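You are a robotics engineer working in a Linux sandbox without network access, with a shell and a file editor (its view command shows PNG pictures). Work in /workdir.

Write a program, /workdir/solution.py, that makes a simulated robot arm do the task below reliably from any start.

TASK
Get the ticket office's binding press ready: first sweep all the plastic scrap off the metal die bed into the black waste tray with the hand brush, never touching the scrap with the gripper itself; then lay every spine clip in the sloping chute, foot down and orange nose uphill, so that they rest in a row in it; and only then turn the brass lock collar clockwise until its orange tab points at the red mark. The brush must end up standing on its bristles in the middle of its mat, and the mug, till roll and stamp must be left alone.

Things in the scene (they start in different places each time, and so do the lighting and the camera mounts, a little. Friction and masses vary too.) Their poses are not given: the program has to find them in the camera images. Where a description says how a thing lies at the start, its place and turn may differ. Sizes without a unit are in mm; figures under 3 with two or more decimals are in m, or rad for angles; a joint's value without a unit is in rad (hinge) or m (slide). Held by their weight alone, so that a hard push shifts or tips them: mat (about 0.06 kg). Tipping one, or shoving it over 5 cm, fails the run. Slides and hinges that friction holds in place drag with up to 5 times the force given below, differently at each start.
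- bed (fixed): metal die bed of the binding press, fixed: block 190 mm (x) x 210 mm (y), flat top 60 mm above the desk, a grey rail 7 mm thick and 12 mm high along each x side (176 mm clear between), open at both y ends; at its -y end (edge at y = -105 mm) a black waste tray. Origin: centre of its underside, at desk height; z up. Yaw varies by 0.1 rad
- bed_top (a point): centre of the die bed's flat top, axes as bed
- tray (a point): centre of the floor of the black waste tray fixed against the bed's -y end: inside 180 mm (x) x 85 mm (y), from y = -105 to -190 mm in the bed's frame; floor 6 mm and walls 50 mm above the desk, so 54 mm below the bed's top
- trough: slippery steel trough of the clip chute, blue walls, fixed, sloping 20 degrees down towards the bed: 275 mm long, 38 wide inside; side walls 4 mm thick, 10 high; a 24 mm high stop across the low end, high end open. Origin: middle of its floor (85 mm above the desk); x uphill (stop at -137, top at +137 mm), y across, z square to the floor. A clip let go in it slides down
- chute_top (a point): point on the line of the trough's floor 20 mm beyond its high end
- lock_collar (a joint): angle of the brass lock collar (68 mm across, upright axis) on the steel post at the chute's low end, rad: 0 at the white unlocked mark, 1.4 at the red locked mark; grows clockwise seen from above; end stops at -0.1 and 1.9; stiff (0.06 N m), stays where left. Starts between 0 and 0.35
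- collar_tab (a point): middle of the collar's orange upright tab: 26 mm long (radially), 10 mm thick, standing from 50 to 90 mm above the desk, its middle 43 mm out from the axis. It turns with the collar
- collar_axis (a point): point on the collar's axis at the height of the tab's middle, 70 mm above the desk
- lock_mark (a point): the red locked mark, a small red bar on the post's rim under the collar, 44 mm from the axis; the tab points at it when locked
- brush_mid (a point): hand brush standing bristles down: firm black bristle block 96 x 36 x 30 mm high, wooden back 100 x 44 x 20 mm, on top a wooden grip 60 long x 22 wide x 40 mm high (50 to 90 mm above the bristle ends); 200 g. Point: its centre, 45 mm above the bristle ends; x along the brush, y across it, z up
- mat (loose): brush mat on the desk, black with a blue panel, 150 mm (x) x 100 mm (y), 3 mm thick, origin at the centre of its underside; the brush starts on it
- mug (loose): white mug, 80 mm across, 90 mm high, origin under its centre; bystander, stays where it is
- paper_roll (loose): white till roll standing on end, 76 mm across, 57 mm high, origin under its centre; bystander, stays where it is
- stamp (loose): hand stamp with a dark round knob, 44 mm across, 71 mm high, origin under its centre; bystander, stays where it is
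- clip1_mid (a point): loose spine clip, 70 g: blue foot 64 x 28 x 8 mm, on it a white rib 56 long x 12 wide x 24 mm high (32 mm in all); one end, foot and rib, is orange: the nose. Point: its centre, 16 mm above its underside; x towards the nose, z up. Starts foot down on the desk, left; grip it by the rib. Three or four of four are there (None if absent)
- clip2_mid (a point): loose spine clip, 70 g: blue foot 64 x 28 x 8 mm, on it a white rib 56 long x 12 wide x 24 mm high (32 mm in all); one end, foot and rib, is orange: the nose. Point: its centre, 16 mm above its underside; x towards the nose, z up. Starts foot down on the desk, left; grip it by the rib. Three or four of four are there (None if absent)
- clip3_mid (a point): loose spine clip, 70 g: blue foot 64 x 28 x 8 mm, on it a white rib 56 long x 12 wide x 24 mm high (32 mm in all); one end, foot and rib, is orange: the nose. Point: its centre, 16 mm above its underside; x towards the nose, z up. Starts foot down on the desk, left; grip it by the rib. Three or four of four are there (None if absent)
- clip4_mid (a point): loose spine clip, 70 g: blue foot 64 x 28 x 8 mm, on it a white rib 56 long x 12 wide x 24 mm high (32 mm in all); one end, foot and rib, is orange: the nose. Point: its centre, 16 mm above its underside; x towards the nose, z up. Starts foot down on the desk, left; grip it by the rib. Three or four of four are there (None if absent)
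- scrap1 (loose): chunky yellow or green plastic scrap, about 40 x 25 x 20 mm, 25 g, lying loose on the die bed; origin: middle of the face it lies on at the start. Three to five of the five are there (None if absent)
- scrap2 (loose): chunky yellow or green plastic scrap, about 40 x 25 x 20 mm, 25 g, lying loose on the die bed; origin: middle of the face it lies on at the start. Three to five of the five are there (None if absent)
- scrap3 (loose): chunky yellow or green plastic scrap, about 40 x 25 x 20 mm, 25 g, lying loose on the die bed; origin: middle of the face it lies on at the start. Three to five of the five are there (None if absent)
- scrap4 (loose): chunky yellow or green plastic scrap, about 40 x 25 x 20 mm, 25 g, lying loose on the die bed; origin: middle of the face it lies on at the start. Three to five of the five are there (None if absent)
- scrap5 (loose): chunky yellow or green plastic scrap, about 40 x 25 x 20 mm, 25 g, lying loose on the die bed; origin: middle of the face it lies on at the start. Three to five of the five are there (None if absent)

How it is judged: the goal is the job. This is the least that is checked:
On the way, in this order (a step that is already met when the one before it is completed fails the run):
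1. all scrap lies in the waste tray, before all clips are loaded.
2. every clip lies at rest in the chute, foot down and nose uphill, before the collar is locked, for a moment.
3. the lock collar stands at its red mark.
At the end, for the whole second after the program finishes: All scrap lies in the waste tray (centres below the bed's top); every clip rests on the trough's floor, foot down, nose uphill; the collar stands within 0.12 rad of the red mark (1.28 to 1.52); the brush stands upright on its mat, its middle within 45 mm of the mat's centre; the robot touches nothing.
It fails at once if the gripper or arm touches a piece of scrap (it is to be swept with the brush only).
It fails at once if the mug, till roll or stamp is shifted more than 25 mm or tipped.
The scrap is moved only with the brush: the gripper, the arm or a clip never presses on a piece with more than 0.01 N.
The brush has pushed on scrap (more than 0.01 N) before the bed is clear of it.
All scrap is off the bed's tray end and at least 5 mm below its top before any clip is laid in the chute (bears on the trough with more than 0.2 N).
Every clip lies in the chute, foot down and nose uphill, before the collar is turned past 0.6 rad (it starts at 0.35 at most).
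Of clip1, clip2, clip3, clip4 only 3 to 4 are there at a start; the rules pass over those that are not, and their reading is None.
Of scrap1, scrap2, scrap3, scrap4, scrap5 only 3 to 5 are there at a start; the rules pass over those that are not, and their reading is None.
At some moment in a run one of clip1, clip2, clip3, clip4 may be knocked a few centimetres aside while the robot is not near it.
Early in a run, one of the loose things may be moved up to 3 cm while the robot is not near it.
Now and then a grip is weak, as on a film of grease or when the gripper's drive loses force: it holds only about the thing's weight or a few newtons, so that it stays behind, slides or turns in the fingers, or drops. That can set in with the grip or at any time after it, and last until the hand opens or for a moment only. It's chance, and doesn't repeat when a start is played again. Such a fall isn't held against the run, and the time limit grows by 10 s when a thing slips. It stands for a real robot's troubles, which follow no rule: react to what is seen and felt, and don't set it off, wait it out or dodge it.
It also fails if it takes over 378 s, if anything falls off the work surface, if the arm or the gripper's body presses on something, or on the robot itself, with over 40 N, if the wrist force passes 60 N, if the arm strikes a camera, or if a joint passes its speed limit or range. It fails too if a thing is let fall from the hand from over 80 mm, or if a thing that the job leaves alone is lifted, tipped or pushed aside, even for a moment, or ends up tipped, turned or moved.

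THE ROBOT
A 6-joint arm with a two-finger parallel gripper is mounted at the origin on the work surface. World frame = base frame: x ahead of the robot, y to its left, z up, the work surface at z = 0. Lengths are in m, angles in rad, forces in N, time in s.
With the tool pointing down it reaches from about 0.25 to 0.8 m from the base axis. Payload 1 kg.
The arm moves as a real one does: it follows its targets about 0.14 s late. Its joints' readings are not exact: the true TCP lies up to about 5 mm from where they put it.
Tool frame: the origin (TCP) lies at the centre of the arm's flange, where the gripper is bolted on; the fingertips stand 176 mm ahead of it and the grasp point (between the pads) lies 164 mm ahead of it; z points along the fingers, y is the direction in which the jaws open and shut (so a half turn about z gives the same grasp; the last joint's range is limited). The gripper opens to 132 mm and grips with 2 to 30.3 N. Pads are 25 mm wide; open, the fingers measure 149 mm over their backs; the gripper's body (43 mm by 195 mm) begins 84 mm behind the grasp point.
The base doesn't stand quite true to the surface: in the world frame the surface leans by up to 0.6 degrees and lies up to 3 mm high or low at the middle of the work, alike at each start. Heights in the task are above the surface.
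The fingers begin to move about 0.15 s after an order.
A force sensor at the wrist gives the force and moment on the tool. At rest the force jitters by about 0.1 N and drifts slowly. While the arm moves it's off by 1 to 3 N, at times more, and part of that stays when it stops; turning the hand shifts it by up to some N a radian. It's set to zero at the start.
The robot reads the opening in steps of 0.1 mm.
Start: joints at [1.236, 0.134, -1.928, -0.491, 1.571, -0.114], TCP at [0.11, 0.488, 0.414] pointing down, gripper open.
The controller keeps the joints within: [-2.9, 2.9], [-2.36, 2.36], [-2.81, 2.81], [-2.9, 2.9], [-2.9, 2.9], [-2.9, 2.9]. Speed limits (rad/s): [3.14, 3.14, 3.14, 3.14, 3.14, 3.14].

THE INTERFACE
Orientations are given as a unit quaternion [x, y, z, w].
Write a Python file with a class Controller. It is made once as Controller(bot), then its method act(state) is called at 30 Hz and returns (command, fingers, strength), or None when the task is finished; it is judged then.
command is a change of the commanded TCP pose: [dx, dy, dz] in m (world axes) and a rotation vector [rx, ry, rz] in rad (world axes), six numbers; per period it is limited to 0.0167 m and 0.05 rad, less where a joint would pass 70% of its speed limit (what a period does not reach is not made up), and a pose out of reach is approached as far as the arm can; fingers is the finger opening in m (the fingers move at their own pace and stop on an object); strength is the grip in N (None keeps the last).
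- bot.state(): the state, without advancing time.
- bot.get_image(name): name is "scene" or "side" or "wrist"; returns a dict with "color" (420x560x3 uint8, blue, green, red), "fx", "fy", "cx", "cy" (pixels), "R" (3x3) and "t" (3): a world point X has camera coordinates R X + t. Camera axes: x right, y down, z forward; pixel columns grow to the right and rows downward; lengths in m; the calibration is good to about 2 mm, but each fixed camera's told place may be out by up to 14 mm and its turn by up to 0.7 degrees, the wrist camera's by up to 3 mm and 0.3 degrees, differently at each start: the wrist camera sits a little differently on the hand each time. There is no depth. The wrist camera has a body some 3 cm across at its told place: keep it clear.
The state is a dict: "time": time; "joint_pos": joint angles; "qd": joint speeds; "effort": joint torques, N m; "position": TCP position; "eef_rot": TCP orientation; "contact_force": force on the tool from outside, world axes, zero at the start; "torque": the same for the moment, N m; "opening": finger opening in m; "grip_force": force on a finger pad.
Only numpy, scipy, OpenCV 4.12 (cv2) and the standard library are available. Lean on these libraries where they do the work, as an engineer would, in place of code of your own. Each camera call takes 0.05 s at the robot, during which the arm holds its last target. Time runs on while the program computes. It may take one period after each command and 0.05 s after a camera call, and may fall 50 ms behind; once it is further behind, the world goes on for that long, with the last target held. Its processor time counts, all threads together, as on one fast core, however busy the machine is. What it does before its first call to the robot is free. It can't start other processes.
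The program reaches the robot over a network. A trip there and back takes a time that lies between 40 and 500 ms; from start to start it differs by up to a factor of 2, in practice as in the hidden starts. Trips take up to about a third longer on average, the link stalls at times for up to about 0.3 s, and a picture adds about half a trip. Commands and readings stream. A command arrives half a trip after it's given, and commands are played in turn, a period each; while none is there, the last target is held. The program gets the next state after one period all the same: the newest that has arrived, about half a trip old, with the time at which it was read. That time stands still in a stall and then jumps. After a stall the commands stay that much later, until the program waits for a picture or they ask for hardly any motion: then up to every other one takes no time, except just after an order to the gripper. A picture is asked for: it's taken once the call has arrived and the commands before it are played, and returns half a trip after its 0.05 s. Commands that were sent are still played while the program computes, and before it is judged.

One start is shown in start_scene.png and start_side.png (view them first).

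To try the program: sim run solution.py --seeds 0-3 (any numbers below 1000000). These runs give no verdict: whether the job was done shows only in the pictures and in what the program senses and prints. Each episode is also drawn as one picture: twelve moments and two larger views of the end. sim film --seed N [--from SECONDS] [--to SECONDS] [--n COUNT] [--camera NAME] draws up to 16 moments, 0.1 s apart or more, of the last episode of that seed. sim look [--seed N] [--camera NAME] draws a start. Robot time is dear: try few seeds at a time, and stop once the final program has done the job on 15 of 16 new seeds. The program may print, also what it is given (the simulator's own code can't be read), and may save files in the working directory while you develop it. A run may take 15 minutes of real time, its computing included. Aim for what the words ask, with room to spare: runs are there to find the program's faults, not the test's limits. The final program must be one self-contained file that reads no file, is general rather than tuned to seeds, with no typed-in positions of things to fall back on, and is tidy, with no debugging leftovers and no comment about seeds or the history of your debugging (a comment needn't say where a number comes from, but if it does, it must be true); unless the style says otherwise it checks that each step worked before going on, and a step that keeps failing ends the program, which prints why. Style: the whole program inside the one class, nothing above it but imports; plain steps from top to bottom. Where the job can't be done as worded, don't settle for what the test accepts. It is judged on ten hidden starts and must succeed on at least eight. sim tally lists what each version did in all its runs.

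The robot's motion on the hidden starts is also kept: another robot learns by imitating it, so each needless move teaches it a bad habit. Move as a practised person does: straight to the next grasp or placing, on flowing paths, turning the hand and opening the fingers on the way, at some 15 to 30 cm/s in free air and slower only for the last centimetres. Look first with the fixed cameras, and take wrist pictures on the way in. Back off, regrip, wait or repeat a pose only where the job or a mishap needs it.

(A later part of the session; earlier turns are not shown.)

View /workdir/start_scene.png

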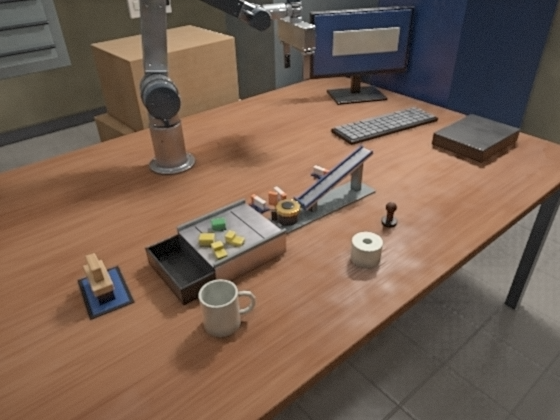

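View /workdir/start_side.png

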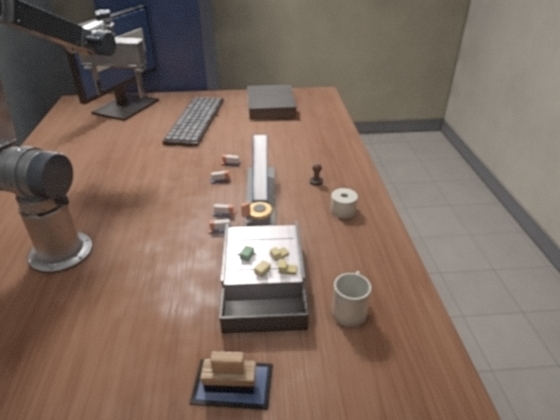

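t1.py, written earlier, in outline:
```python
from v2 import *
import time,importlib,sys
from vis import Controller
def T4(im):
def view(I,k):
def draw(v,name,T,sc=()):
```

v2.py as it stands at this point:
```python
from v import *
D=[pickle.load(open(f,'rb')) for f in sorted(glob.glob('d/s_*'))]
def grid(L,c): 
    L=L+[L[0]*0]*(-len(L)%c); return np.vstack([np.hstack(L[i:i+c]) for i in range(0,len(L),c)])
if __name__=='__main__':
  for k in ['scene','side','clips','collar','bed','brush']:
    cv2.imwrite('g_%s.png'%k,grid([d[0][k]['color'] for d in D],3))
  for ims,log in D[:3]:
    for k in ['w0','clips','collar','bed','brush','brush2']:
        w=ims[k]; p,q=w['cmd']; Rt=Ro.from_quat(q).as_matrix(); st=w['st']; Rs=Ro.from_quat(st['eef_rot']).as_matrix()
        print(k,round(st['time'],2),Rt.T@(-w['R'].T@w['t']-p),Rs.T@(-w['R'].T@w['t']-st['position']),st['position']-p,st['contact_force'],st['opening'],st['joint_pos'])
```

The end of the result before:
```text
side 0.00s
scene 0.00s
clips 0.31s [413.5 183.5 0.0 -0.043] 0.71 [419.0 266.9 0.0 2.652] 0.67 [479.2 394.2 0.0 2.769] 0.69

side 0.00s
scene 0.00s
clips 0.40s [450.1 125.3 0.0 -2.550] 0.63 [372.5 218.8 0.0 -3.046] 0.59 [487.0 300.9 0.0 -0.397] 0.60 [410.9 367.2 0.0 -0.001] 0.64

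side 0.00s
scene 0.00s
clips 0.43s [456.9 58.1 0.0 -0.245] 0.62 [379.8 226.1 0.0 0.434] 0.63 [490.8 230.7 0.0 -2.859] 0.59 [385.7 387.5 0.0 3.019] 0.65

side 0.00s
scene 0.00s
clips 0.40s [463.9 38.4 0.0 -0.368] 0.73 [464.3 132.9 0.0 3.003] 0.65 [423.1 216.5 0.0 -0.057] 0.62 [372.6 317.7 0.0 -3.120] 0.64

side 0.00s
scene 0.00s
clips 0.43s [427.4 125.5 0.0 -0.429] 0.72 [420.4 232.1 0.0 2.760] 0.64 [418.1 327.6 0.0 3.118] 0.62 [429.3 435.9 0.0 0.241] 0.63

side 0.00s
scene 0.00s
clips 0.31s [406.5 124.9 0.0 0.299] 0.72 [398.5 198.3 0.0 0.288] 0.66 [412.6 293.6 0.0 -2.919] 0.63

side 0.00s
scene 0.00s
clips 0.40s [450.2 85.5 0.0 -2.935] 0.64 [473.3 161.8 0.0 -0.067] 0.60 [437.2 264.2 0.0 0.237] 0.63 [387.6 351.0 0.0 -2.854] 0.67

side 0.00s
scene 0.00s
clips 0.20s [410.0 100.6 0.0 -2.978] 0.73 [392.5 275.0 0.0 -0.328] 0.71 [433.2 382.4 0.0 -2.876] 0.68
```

```bash
cd /workdir; cat > bundle.py <<'E'
from t1 import *
from scipy.optimize import least_squares
from scipy.sparse import lil_matrix
init=pickle.load(open('init.pkl','rb'))
# observations: model points tagged by group; each group has a free linear deformation
OBS=[]
for si,((I,_),d) in enumerate(zip(D,init)):
    V={k:view(I,k) for k in ['clips','collar','bed','brush2']}
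    B=C.fit(V['brush2'],'brush',d['mat']@C.pose(z=.003),(.035,.035,0,0,0,.5),rounds=11,count=500)[0]
    objs=[('bed',d['bed'],['collar','bed','brush2']),('chute',d['chute'],['clips','collar','bed']),('mat',d['mat'],['brush2'])]+[('clip',T,['clips','collar']) for T in d['clips']]
    for oi,(name,T0,ks) in enumerate(objs):
        for k in ks:
            v=V[k]; sc=C.placed('brush',B) if name=='mat' else []
            T,s=C.fit(v,name,T0,(.007,.007,.004,0,0,.03),sc,rounds=9)
            if s<.55: continue
            T=C.polish(v,name,T,(.003,.003,.003,0,0,.02),sc); se=C.in_sight(v,name,T,sc)
            if len(se['edge'])<40: continue
            n=np.c_[np.cos(se['angle']),np.sin(se['angle'])]; px=C.project(v,C.apply(T,se['edge'])); of=np.arange(-2.5,2.51,.125)
            li=px[:,None]+of[:,None]*n[:,None]
            lin=cv2.GaussianBlur(I[k]['color'].astype('f4'),(0,0),.7)
            c=np.linalg.norm(C.sample(lin,li+.6*n[:,None])-C.sample(lin,li-.6*n[:,None]),axis=2)
            j=c.argmax(1); ok=(j>0)&(j<len(of)-1)&(c.max(1)>14)
            OBS.append(dict(si=si,oi=oi,name=name,k=k,T0=T0,X=se['edge'][ok],n=n[ok],px=(px+of[j][:,None]*n)[ok],im=I[k]))
keys={}
def idx(key,n,sig):
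    if key not in keys: keys[key]=(sum(v[1] for v in keys.values()),n,np.ones(n)*sig)
    a,n,_=keys[key]; return np.arange(a,a+n)
names=['f','k1','h','lx','ly','ax','ringz','ringr','capz','capr','wall_out','wall_in','stop','line+','line-','panel','tray']
g=idx('g',len(names),[.02,.05,.004,.01,.01]+[.004]*12)
for o in OBS:
    o['i']=np.r_[g,idx(('cam',o['si']),6,[.0017]*3+[.003]*3),idx(('o',o['si'],o['oi']),3,[.02,.02,.1]),idx(('v',o['si'],o['k']),6,[.0005]*3+[.001]*3)]
sig=np.concatenate([v[2] for v in keys.values()])
def res(o,p):
    G=dict(zip(names,p)); cam,ob,vw=np.split(p[len(names):],[6,9]); X=o['X'].copy()
    if o['name']=='chute':
        r=np.hypot(X[:,0]+.179,X[:,1])
        for R,z,a,b in[(.034,.056,'ringr','ringz'),(.018,.059,'capr','capz')]:
            m=(abs(r-R)<1e-6)&(abs(X[:,2]-z)<1e-6); X[m,:2]=(X[m,:2]+[.179,0])*(1+G[a]/R)+[-.179+G['ax'],0]; X[m,2]+=G[b]
        for y,a in[(.023,'wall_out'),(.019,'wall_in')]:
            m=abs(abs(o['X'][:,1])-y)<1e-6; X[m,1]+=np.sign(X[m,1])*G[a]
        m=abs(C.apply(np.linalg.inv(C.trough),o['X'])[:,0]+.142)<1e-6; X[m,0]+=G['stop']
    if o['name']=='bed':
        for y,a in[(.05,'line+'),(-.06,'line-')]:
            m=(abs(abs(X[:,1]-y)-.0015)<1e-6)&(abs(X[:,2]-.06)<1e-6); X[m,1]+=G[a]
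        X[abs(o['X'][:,1]+.194)<1e-6,1]+=G['tray']
    if o['name']=='mat':
        for ax,y in[(0,.065),(1,.04)]:
            m=abs(abs(o['X'][:,ax])-y)<1e-6; X[m,ax]+=np.sign(X[m,ax])*G['panel']
    W=C.apply(o['T0']@C.pose(ob[0],ob[1],0,ob[2]),X)
    W=Ro.from_rotvec([G['ly'],-G['lx'],0]).apply(W-[.5,0,0])+[.5,0,G['h']]
    im=o['im']; Q=W@im['R'].T+im['t']; e=cam+vw; Q=Ro.from_rotvec(e[3:]).apply(Q+e[:3]); q=Q[:,:2]/Q[:,2:]
    q=q*(1+G['k1']*(q**2).sum(1,keepdims=True))
    return ((q*im['fx']*(1+G['f'])+[im['cx'],im['cy']]-o['px'])*o['n']).sum(1)
x=np.zeros(len(sig))
for it in range(12):
    H=np.diag(1/sig**2); b=-x/sig**2; rr=[]
    for o in OBS:
        p=x[o['i']]; r=res(o,p); J=np.array([(res(o,p+1e-6*e)-r)/1e-6 for e in np.eye(len(p))]).T
        w=1/(1+(r/.5)**2)/.7**2; H[np.ix_(o['i'],o['i'])]+=J.T*w@J; b[o['i']]-=J.T*w@r; rr.append(r)
    x+=np.linalg.solve(H,b)
sd=np.sqrt(np.diag(np.linalg.inv(H)))
print('median',np.median(abs(np.concatenate(rr))))
for n,v,s in zip(names,x,sd): print(n,round(v*1000,2),'+-',round(s*1000,2))
for si in range(8): print(x[idx(('cam',si),6,0)]*1000)
E
export OMP_NUM_THREADS=1 OPENBLAS_NUM_THREADS=1; python3 bundle.py
```

```text
median 0.3210517318637372
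f 7.81 +- 1.81
k1 3.29 +- 0.65
h -3.26 +- 0.76
lx -11.26 +- 1.18
ly -2.87 +- 0.55
ax 1.6 +- 0.12
ringz -0.45 +- 0.15
ringr -1.05 +- 0.04
capz -0.1 +- 0.16
capr 0.43 +- 0.04
wall_out -0.16 +- 0.04
wall_in 0.15 +- 0.04
stop 0.14 +- 0.14
line+ -0.29 +- 0.08
line- -0.04 +- 0.11
panel -0.08 +- 0.06
tray -0.63 +- 0.1
[ 0.0193  0.1347 -0.2469 -1.5667  0.5873 -3.036 ]
[ 0.0491  0.2491 -0.2094 -1.571   0.0895 -1.9897]
[ 0.0856  0.5955 -1.8069 -1.0497 -1.4248 -1.9124]
[0.0116 0.1625 0.0848 2.4373 0.8949 1.5789]
[ 0.0818  0.1392  0.093  -1.6867 -0.8163 -2.4574]
[ 0.0168 -0.2598  1.9361  0.6572  2.3699  1.0609]
[ 0.1331 -0.4391  2.2921 -0.1762 -1.9649 -3.2757]
[ 0.0285  0.3838 -0.9869 -1.1035 -1.0467 -0.5445]
```

```bash
cd /workdir; python3 - <<'E'
s=open('probe.py').read()
s=s[:s.index('    def job')]+'''    def touch(s,x,y):
        yield from s.go([x,y,.12],0,0); yield from s.go([x,y,.022],0,0)
        for i in range(20): yield np.zeros(6),0,20
        f0=s.st['contact_force'][2]; out=[]
        while s.st['contact_force'][2]-f0<4:
            s.p=s.p+[0,0,-.0002]; yield np.array([0,0,-.0002,0,0,0]),0,20
            out.append((s.st['position'][2]-.176,s.st['contact_force'][2]-f0))
        for i in range(15): yield np.zeros(6),0,20
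        z=[o[0] for o in out if o[1]>1][0]
        print('touch',x,y,'z',round(z*1000,1),'cmd',round((s.p[2]-.176)*1000,1),'now',round((s.st['position'][2]-.176)*1000,1),'F',s.st['contact_force'][2]-f0)
        yield from s.go([x,y,.12],0,0)
    def job(s):
        s.pic('scene','scene'); s.pic('side','side'); s.pic('w0')
        yield from s.go([.40,.25,.17],0,.132); s.pic('clips')
        yield from s.go([.54,.10,.17],0,.132); s.pic('collar')
        yield from s.go([.54,.12,.17],1.57,.132); s.pic('c1')
        yield from s.go([.54,.16,.12],2.6,.132); s.pic('c2')
        yield from s.go([.54,.16,.12],-1.57,.132); s.pic('c3')
        yield from s.go([.54,.0,.2],-2.6,.132); s.pic('c4')
        yield from s.go([.54,-.10,.19],0,.132); s.pic('bed')
        yield from s.go([.53,-.43,.15],0,.06); s.pic('brush2')
        yield from s.go([.66,-.43,.15],0,.0)
        yield from s.touch(.68,-.43)
        yield from s.go([.33,-.35,.15],0,.0)
        yield from s.touch(.30,-.35)
        yield from s.touch(.30,0)
        yield from s.touch(.31,.45)
        pickle.dump((s.ims,s.log),open('/workdir/d/t_%.3f.pkl'%s.ims['scene']['t'][2],'wb')); print(s.ims['scene']['t'][2])
'''
open('probe2.py','w').write(s)
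E
sim run probe2.py --seeds 0-2
cat > v5.py <<'E'
from v2 import *
cv2.imwrite('z.png',grid([cv2.resize(D[i][0][k]['color'][230:],None,fx=3.3,fy=3.3,interpolation=cv2.INTER_CUBIC) for i,k in[(0,'w0'),(3,'w0'),(5,'bed')]],1))
E
python3 v5.py
```

View /workdir/z.png

```text
seed 0: stopped at 23.17 s: the arm or the gripper's body pressed on something with over 40 N (23.17 s)
  peaks (forces smoothed over 0.04 s; joint_speed as a share of its limit): {'wrist_N': 45.15, 'joint_speed': 0.67}
seed 1: stopped at 23.52 s: the arm or the gripper's body pressed on something with over 40 N (23.52 s)
  peaks (forces smoothed over 0.04 s; joint_speed as a share of its limit): {'wrist_N': 41.98, 'joint_speed': 0.67}
seed 2: stopped at 22.83 s: the arm or the gripper's body pressed on something with over 40 N (22.83 s)
  peaks (forces smoothed over 0.04 s; joint_speed as a share of its limit): {'wrist_N': 44.63, 'joint_speed': 0.67}
seed 0 drawn, picture: /workdir/pics/film_13_0.png
seed 1 drawn, picture: /workdir/pics/film_13_1.png
seed 2 drawn, picture: /workdir/pics/film_13_2.png
3 run
```

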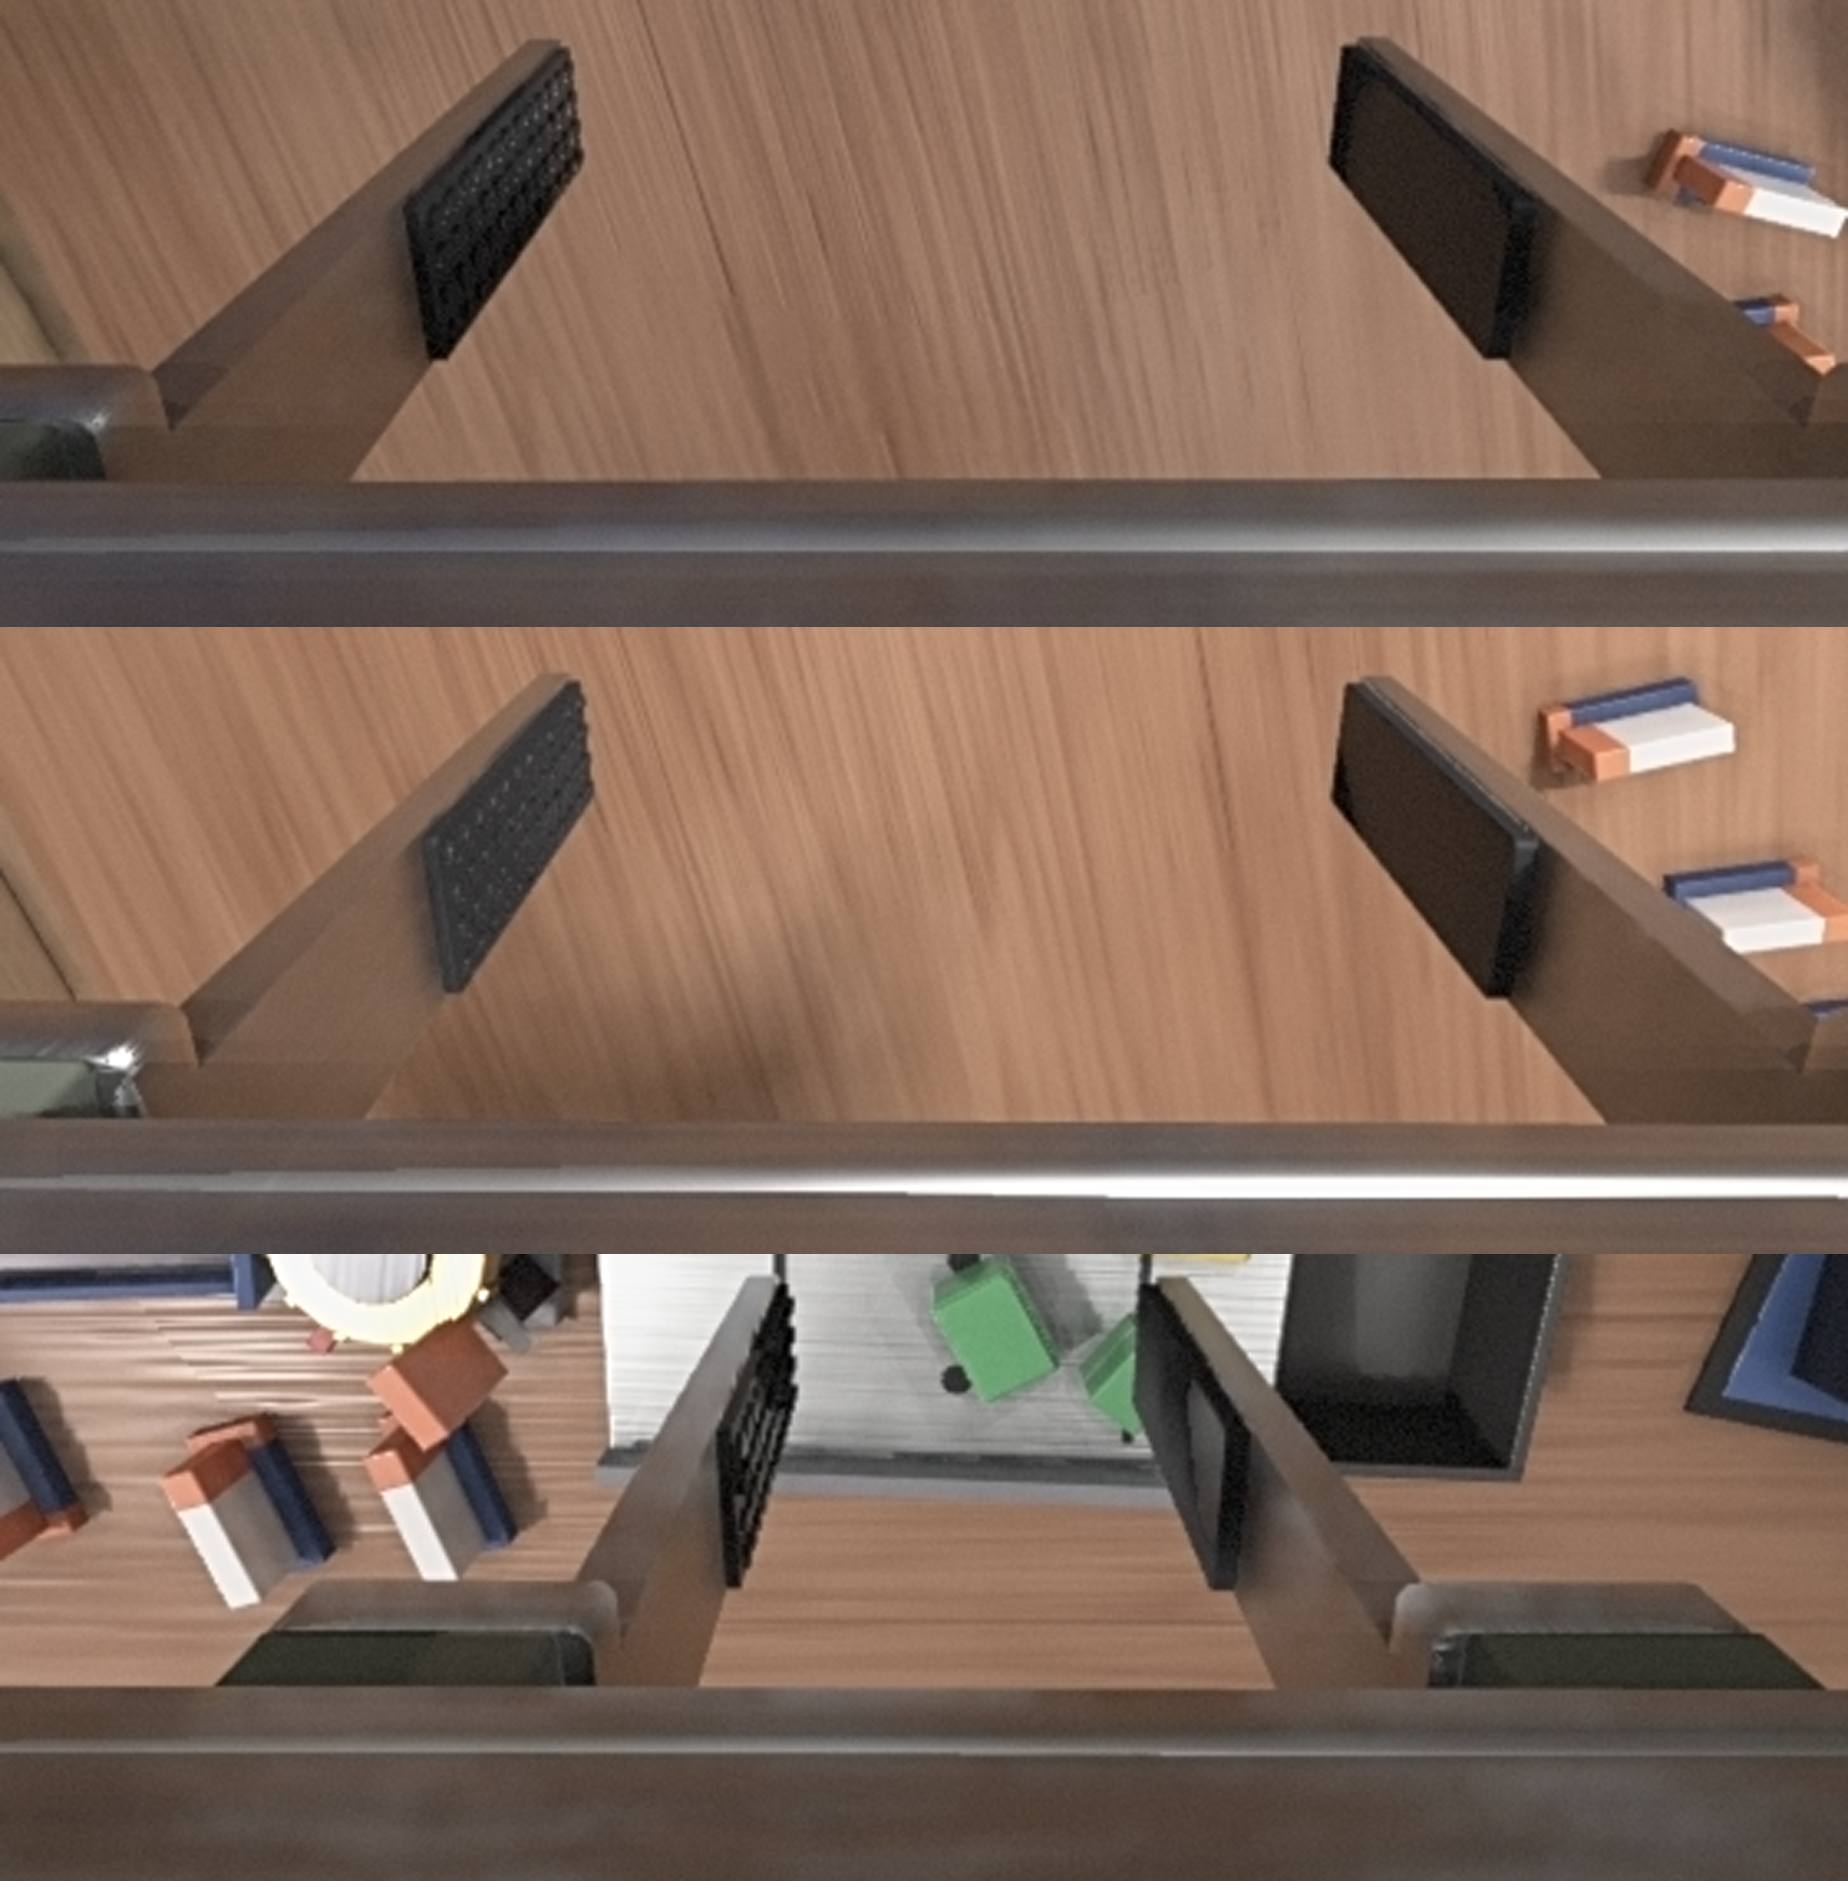

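```bash
cd /workdir; sim film --seed 0 --from 19 --to 23.2 --n 8 --camera side
```

```text
picture: /workdir/pics/part_0_0.png
```

View /workdir/pics/part_0_0.png

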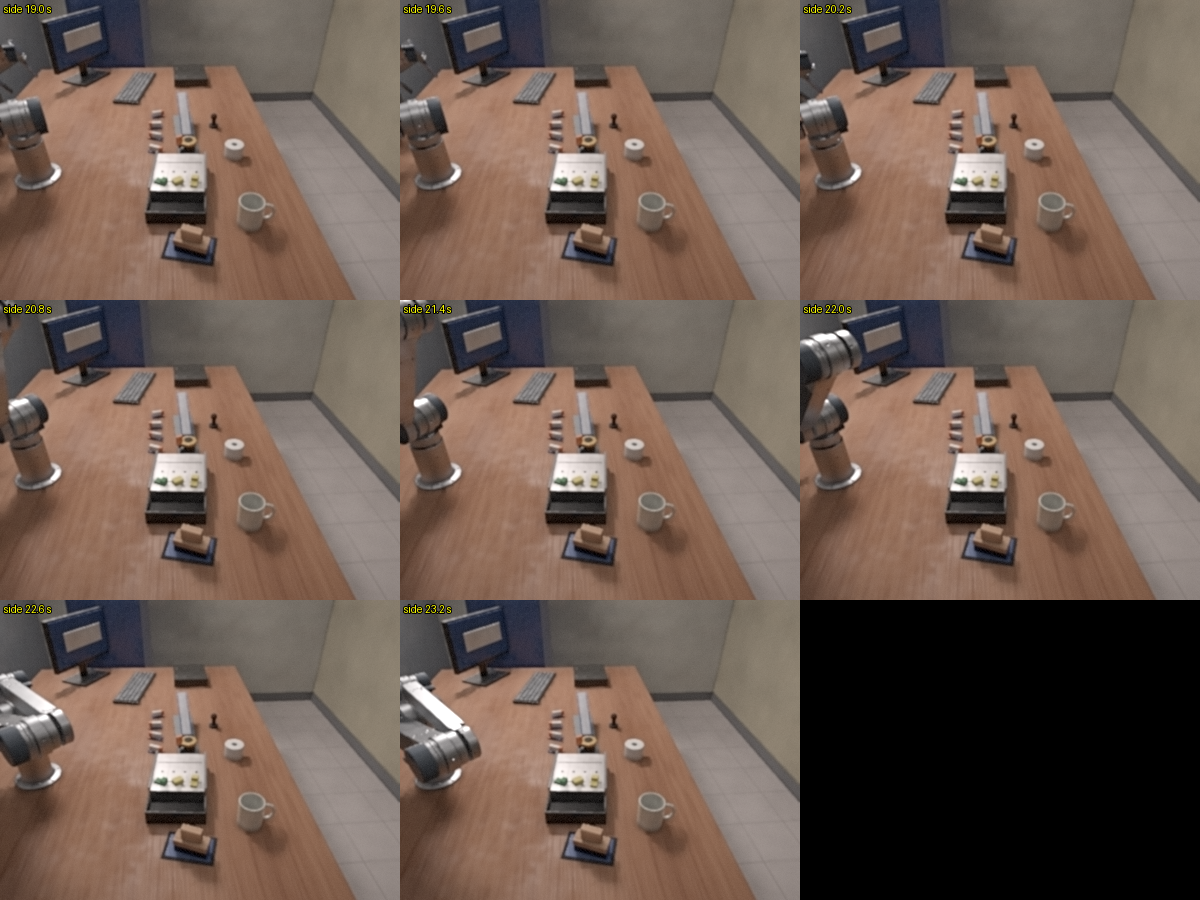

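```bash
cd /workdir; python3 - <<'E'
s=open('probe2.py').read()
s=s.replace("s.pic('c2')","s.pic('c2')\n        yield from s.go([.54,.16,.14],.5,.132)").replace("[.54,.16,.12]","[.54,.16,.14]").replace("-2.6,","-2.5,").replace(".68,-.43",".66,-.40").replace("s.go([.66,-.43,.15]","s.go([.66,-.40,.15]").replace(".66,-.40",".64,-.42")
s=s.replace("yield from s.go([.64,-.42,.15],0,.0)\n        yield from s.touch(.64,-.42)","yield from s.go([.5,-.57,.15],0,.0)\n        yield from s.touch(.5,-.57)")
s=s.replace("yield from s.touch(.31,.45)","yield from s.touch(.29,.45)\n        yield from s.go([.42,.53,.2],0,.0)\n        yield from s.go([.56,.53,.2],0,.0)\n        yield from s.touch(.56,.53)")
open('probe2.py','w').write(s)
E
sim run probe2.py --seeds 0-1
```

```text
seed 0: stopped at 35.92 s: the force at the wrist passed 60 N (35.92 s)
  peaks (forces smoothed over 0.04 s; joint_speed as a share of its limit): {'wrist_N': 60.67, 'joint_speed': 0.43}
  printed:
    touch 0.5 -0.57 z -0.4 cmd -5.6 now -0.5 F 15.942713626035367
seed 1: stopped at 36.19 s: the force at the wrist passed 60 N (36.19 s)
  peaks (forces smoothed over 0.04 s; joint_speed as a share of its limit): {'wrist_N': 60.09, 'joint_speed': 0.43}
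  printed:
    touch 0.5 -0.57 z -0.4 cmd -6.0 now -0.6 F 19.448457971437747
seed 0 drawn, picture: /workdir/pics/film_15_0.png
seed 1 drawn, picture: /workdir/pics/film_15_1.png
2 run
```

```bash
cd /workdir; sim film --seed 0 --from 30 --to 35.9 --n 9 --camera scene
```

View /workdir/pics/film_15_0.png

```text
picture: /workdir/pics/part_1_0.png
```

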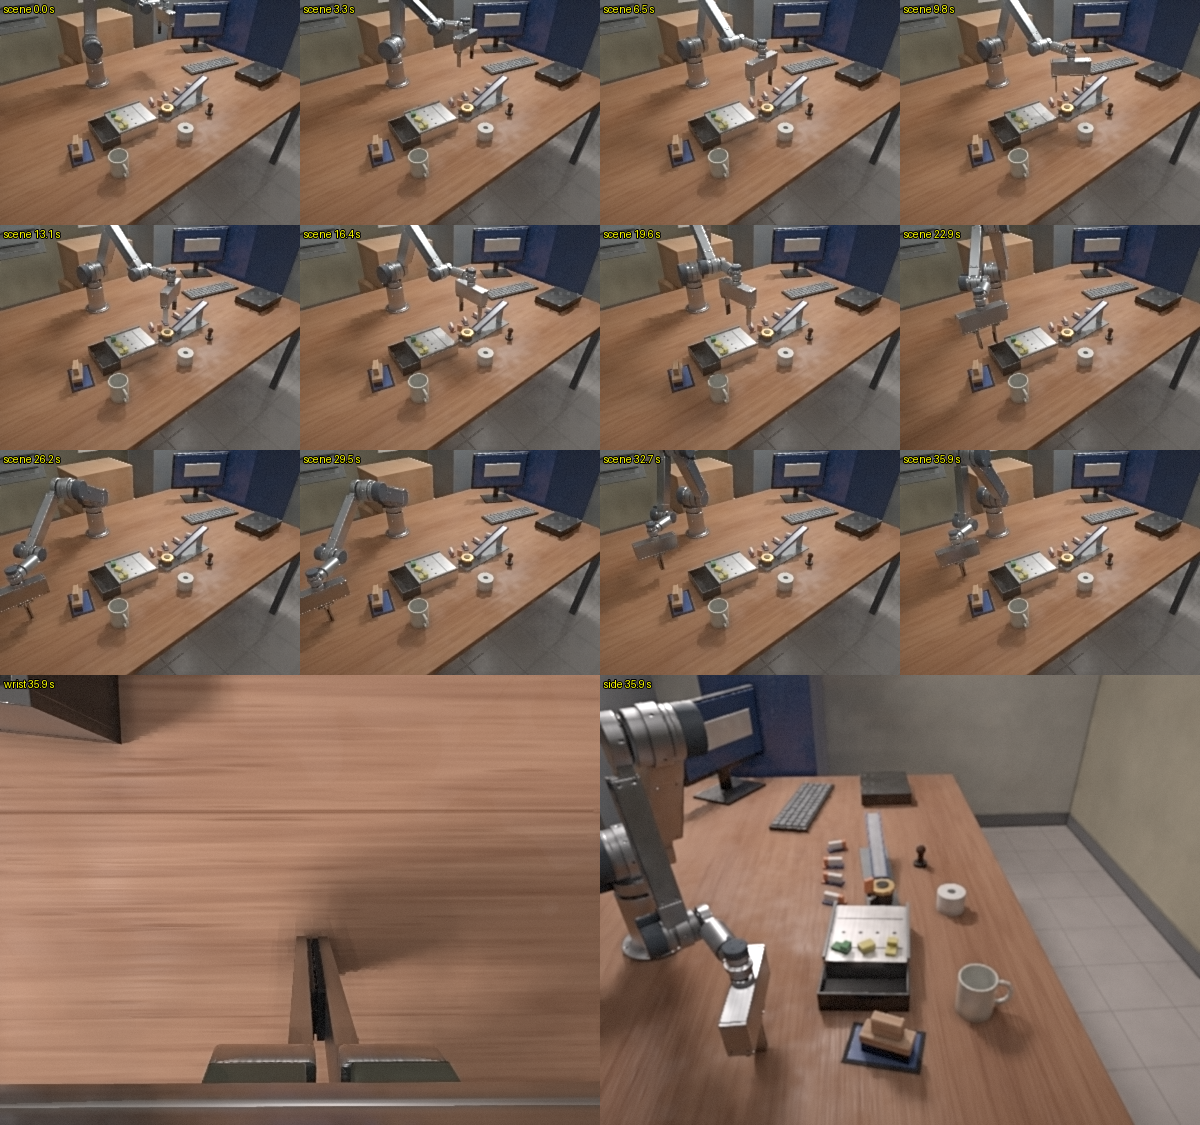

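```bash
cd /workdir; python3 - <<'E'
s=open('probe2.py').read()
s=s.replace("-.0002","-.00006").replace("f0<4","f0<1.5").replace("x,y,.022","x,y,.017")
s=s.replace("        yield from s.go([.5,-.57,.15],0,.0)\n        yield from s.touch(.5,-.57)\n","        pickle.dump((s.ims,s.log),open('/workdir/d/t_%.3f.pkl'%s.ims['scene']['t'][2],'wb'))\n")
s=s.replace("        yield from s.touch(.30,0)\n","        yield from s.go([.30,0,.15],0,.0)\n").replace("yield from s.touch(.29,.45)","yield from s.touch(.29,.3)")
open('probe2.py','w').write(s)
E
sim run probe2.py --seeds 0-1
```

```text
seed 0: ran (50.76 s)
  peaks (forces smoothed over 0.04 s; joint_speed as a share of its limit): {'wrist_N': 30.68, 'joint_speed': 0.43}
  printed:
    touch 0.3 -0.35 z 6.3 cmd -2.7 now -0.6 F 19.63490365505134
    touch 0.29 0.3 z -3.0 cmd -5.0 now -3.2 F 21.398643249247954
    touch 0.56 0.53 z 8.8 cmd 2.2 now 6.3 F 1.338937427392553
    1.6058582599288784
seed 1: ran (56.33 s)
  peaks (forces smoothed over 0.04 s; joint_speed as a share of its limit): {'wrist_N': 40.01, 'joint_speed': 0.43}
  printed:
    touch 0.3 -0.35 z -0.5 cmd -2.6 now -0.6 F 17.53245348652062
    touch 0.29 0.3 z -3.1 cmd -5.4 now -3.2 F 24.76758419518357
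    touch 0.56 0.53 z -4.9 cmd -7.1 now -5.0 F 8.592932986422902
    1.5925978252000803
seed 0 drawn, picture: /workdir/pics/film_17_0.png
seed 1 drawn, picture: /workdir/pics/film_17_1.png
2 run
```

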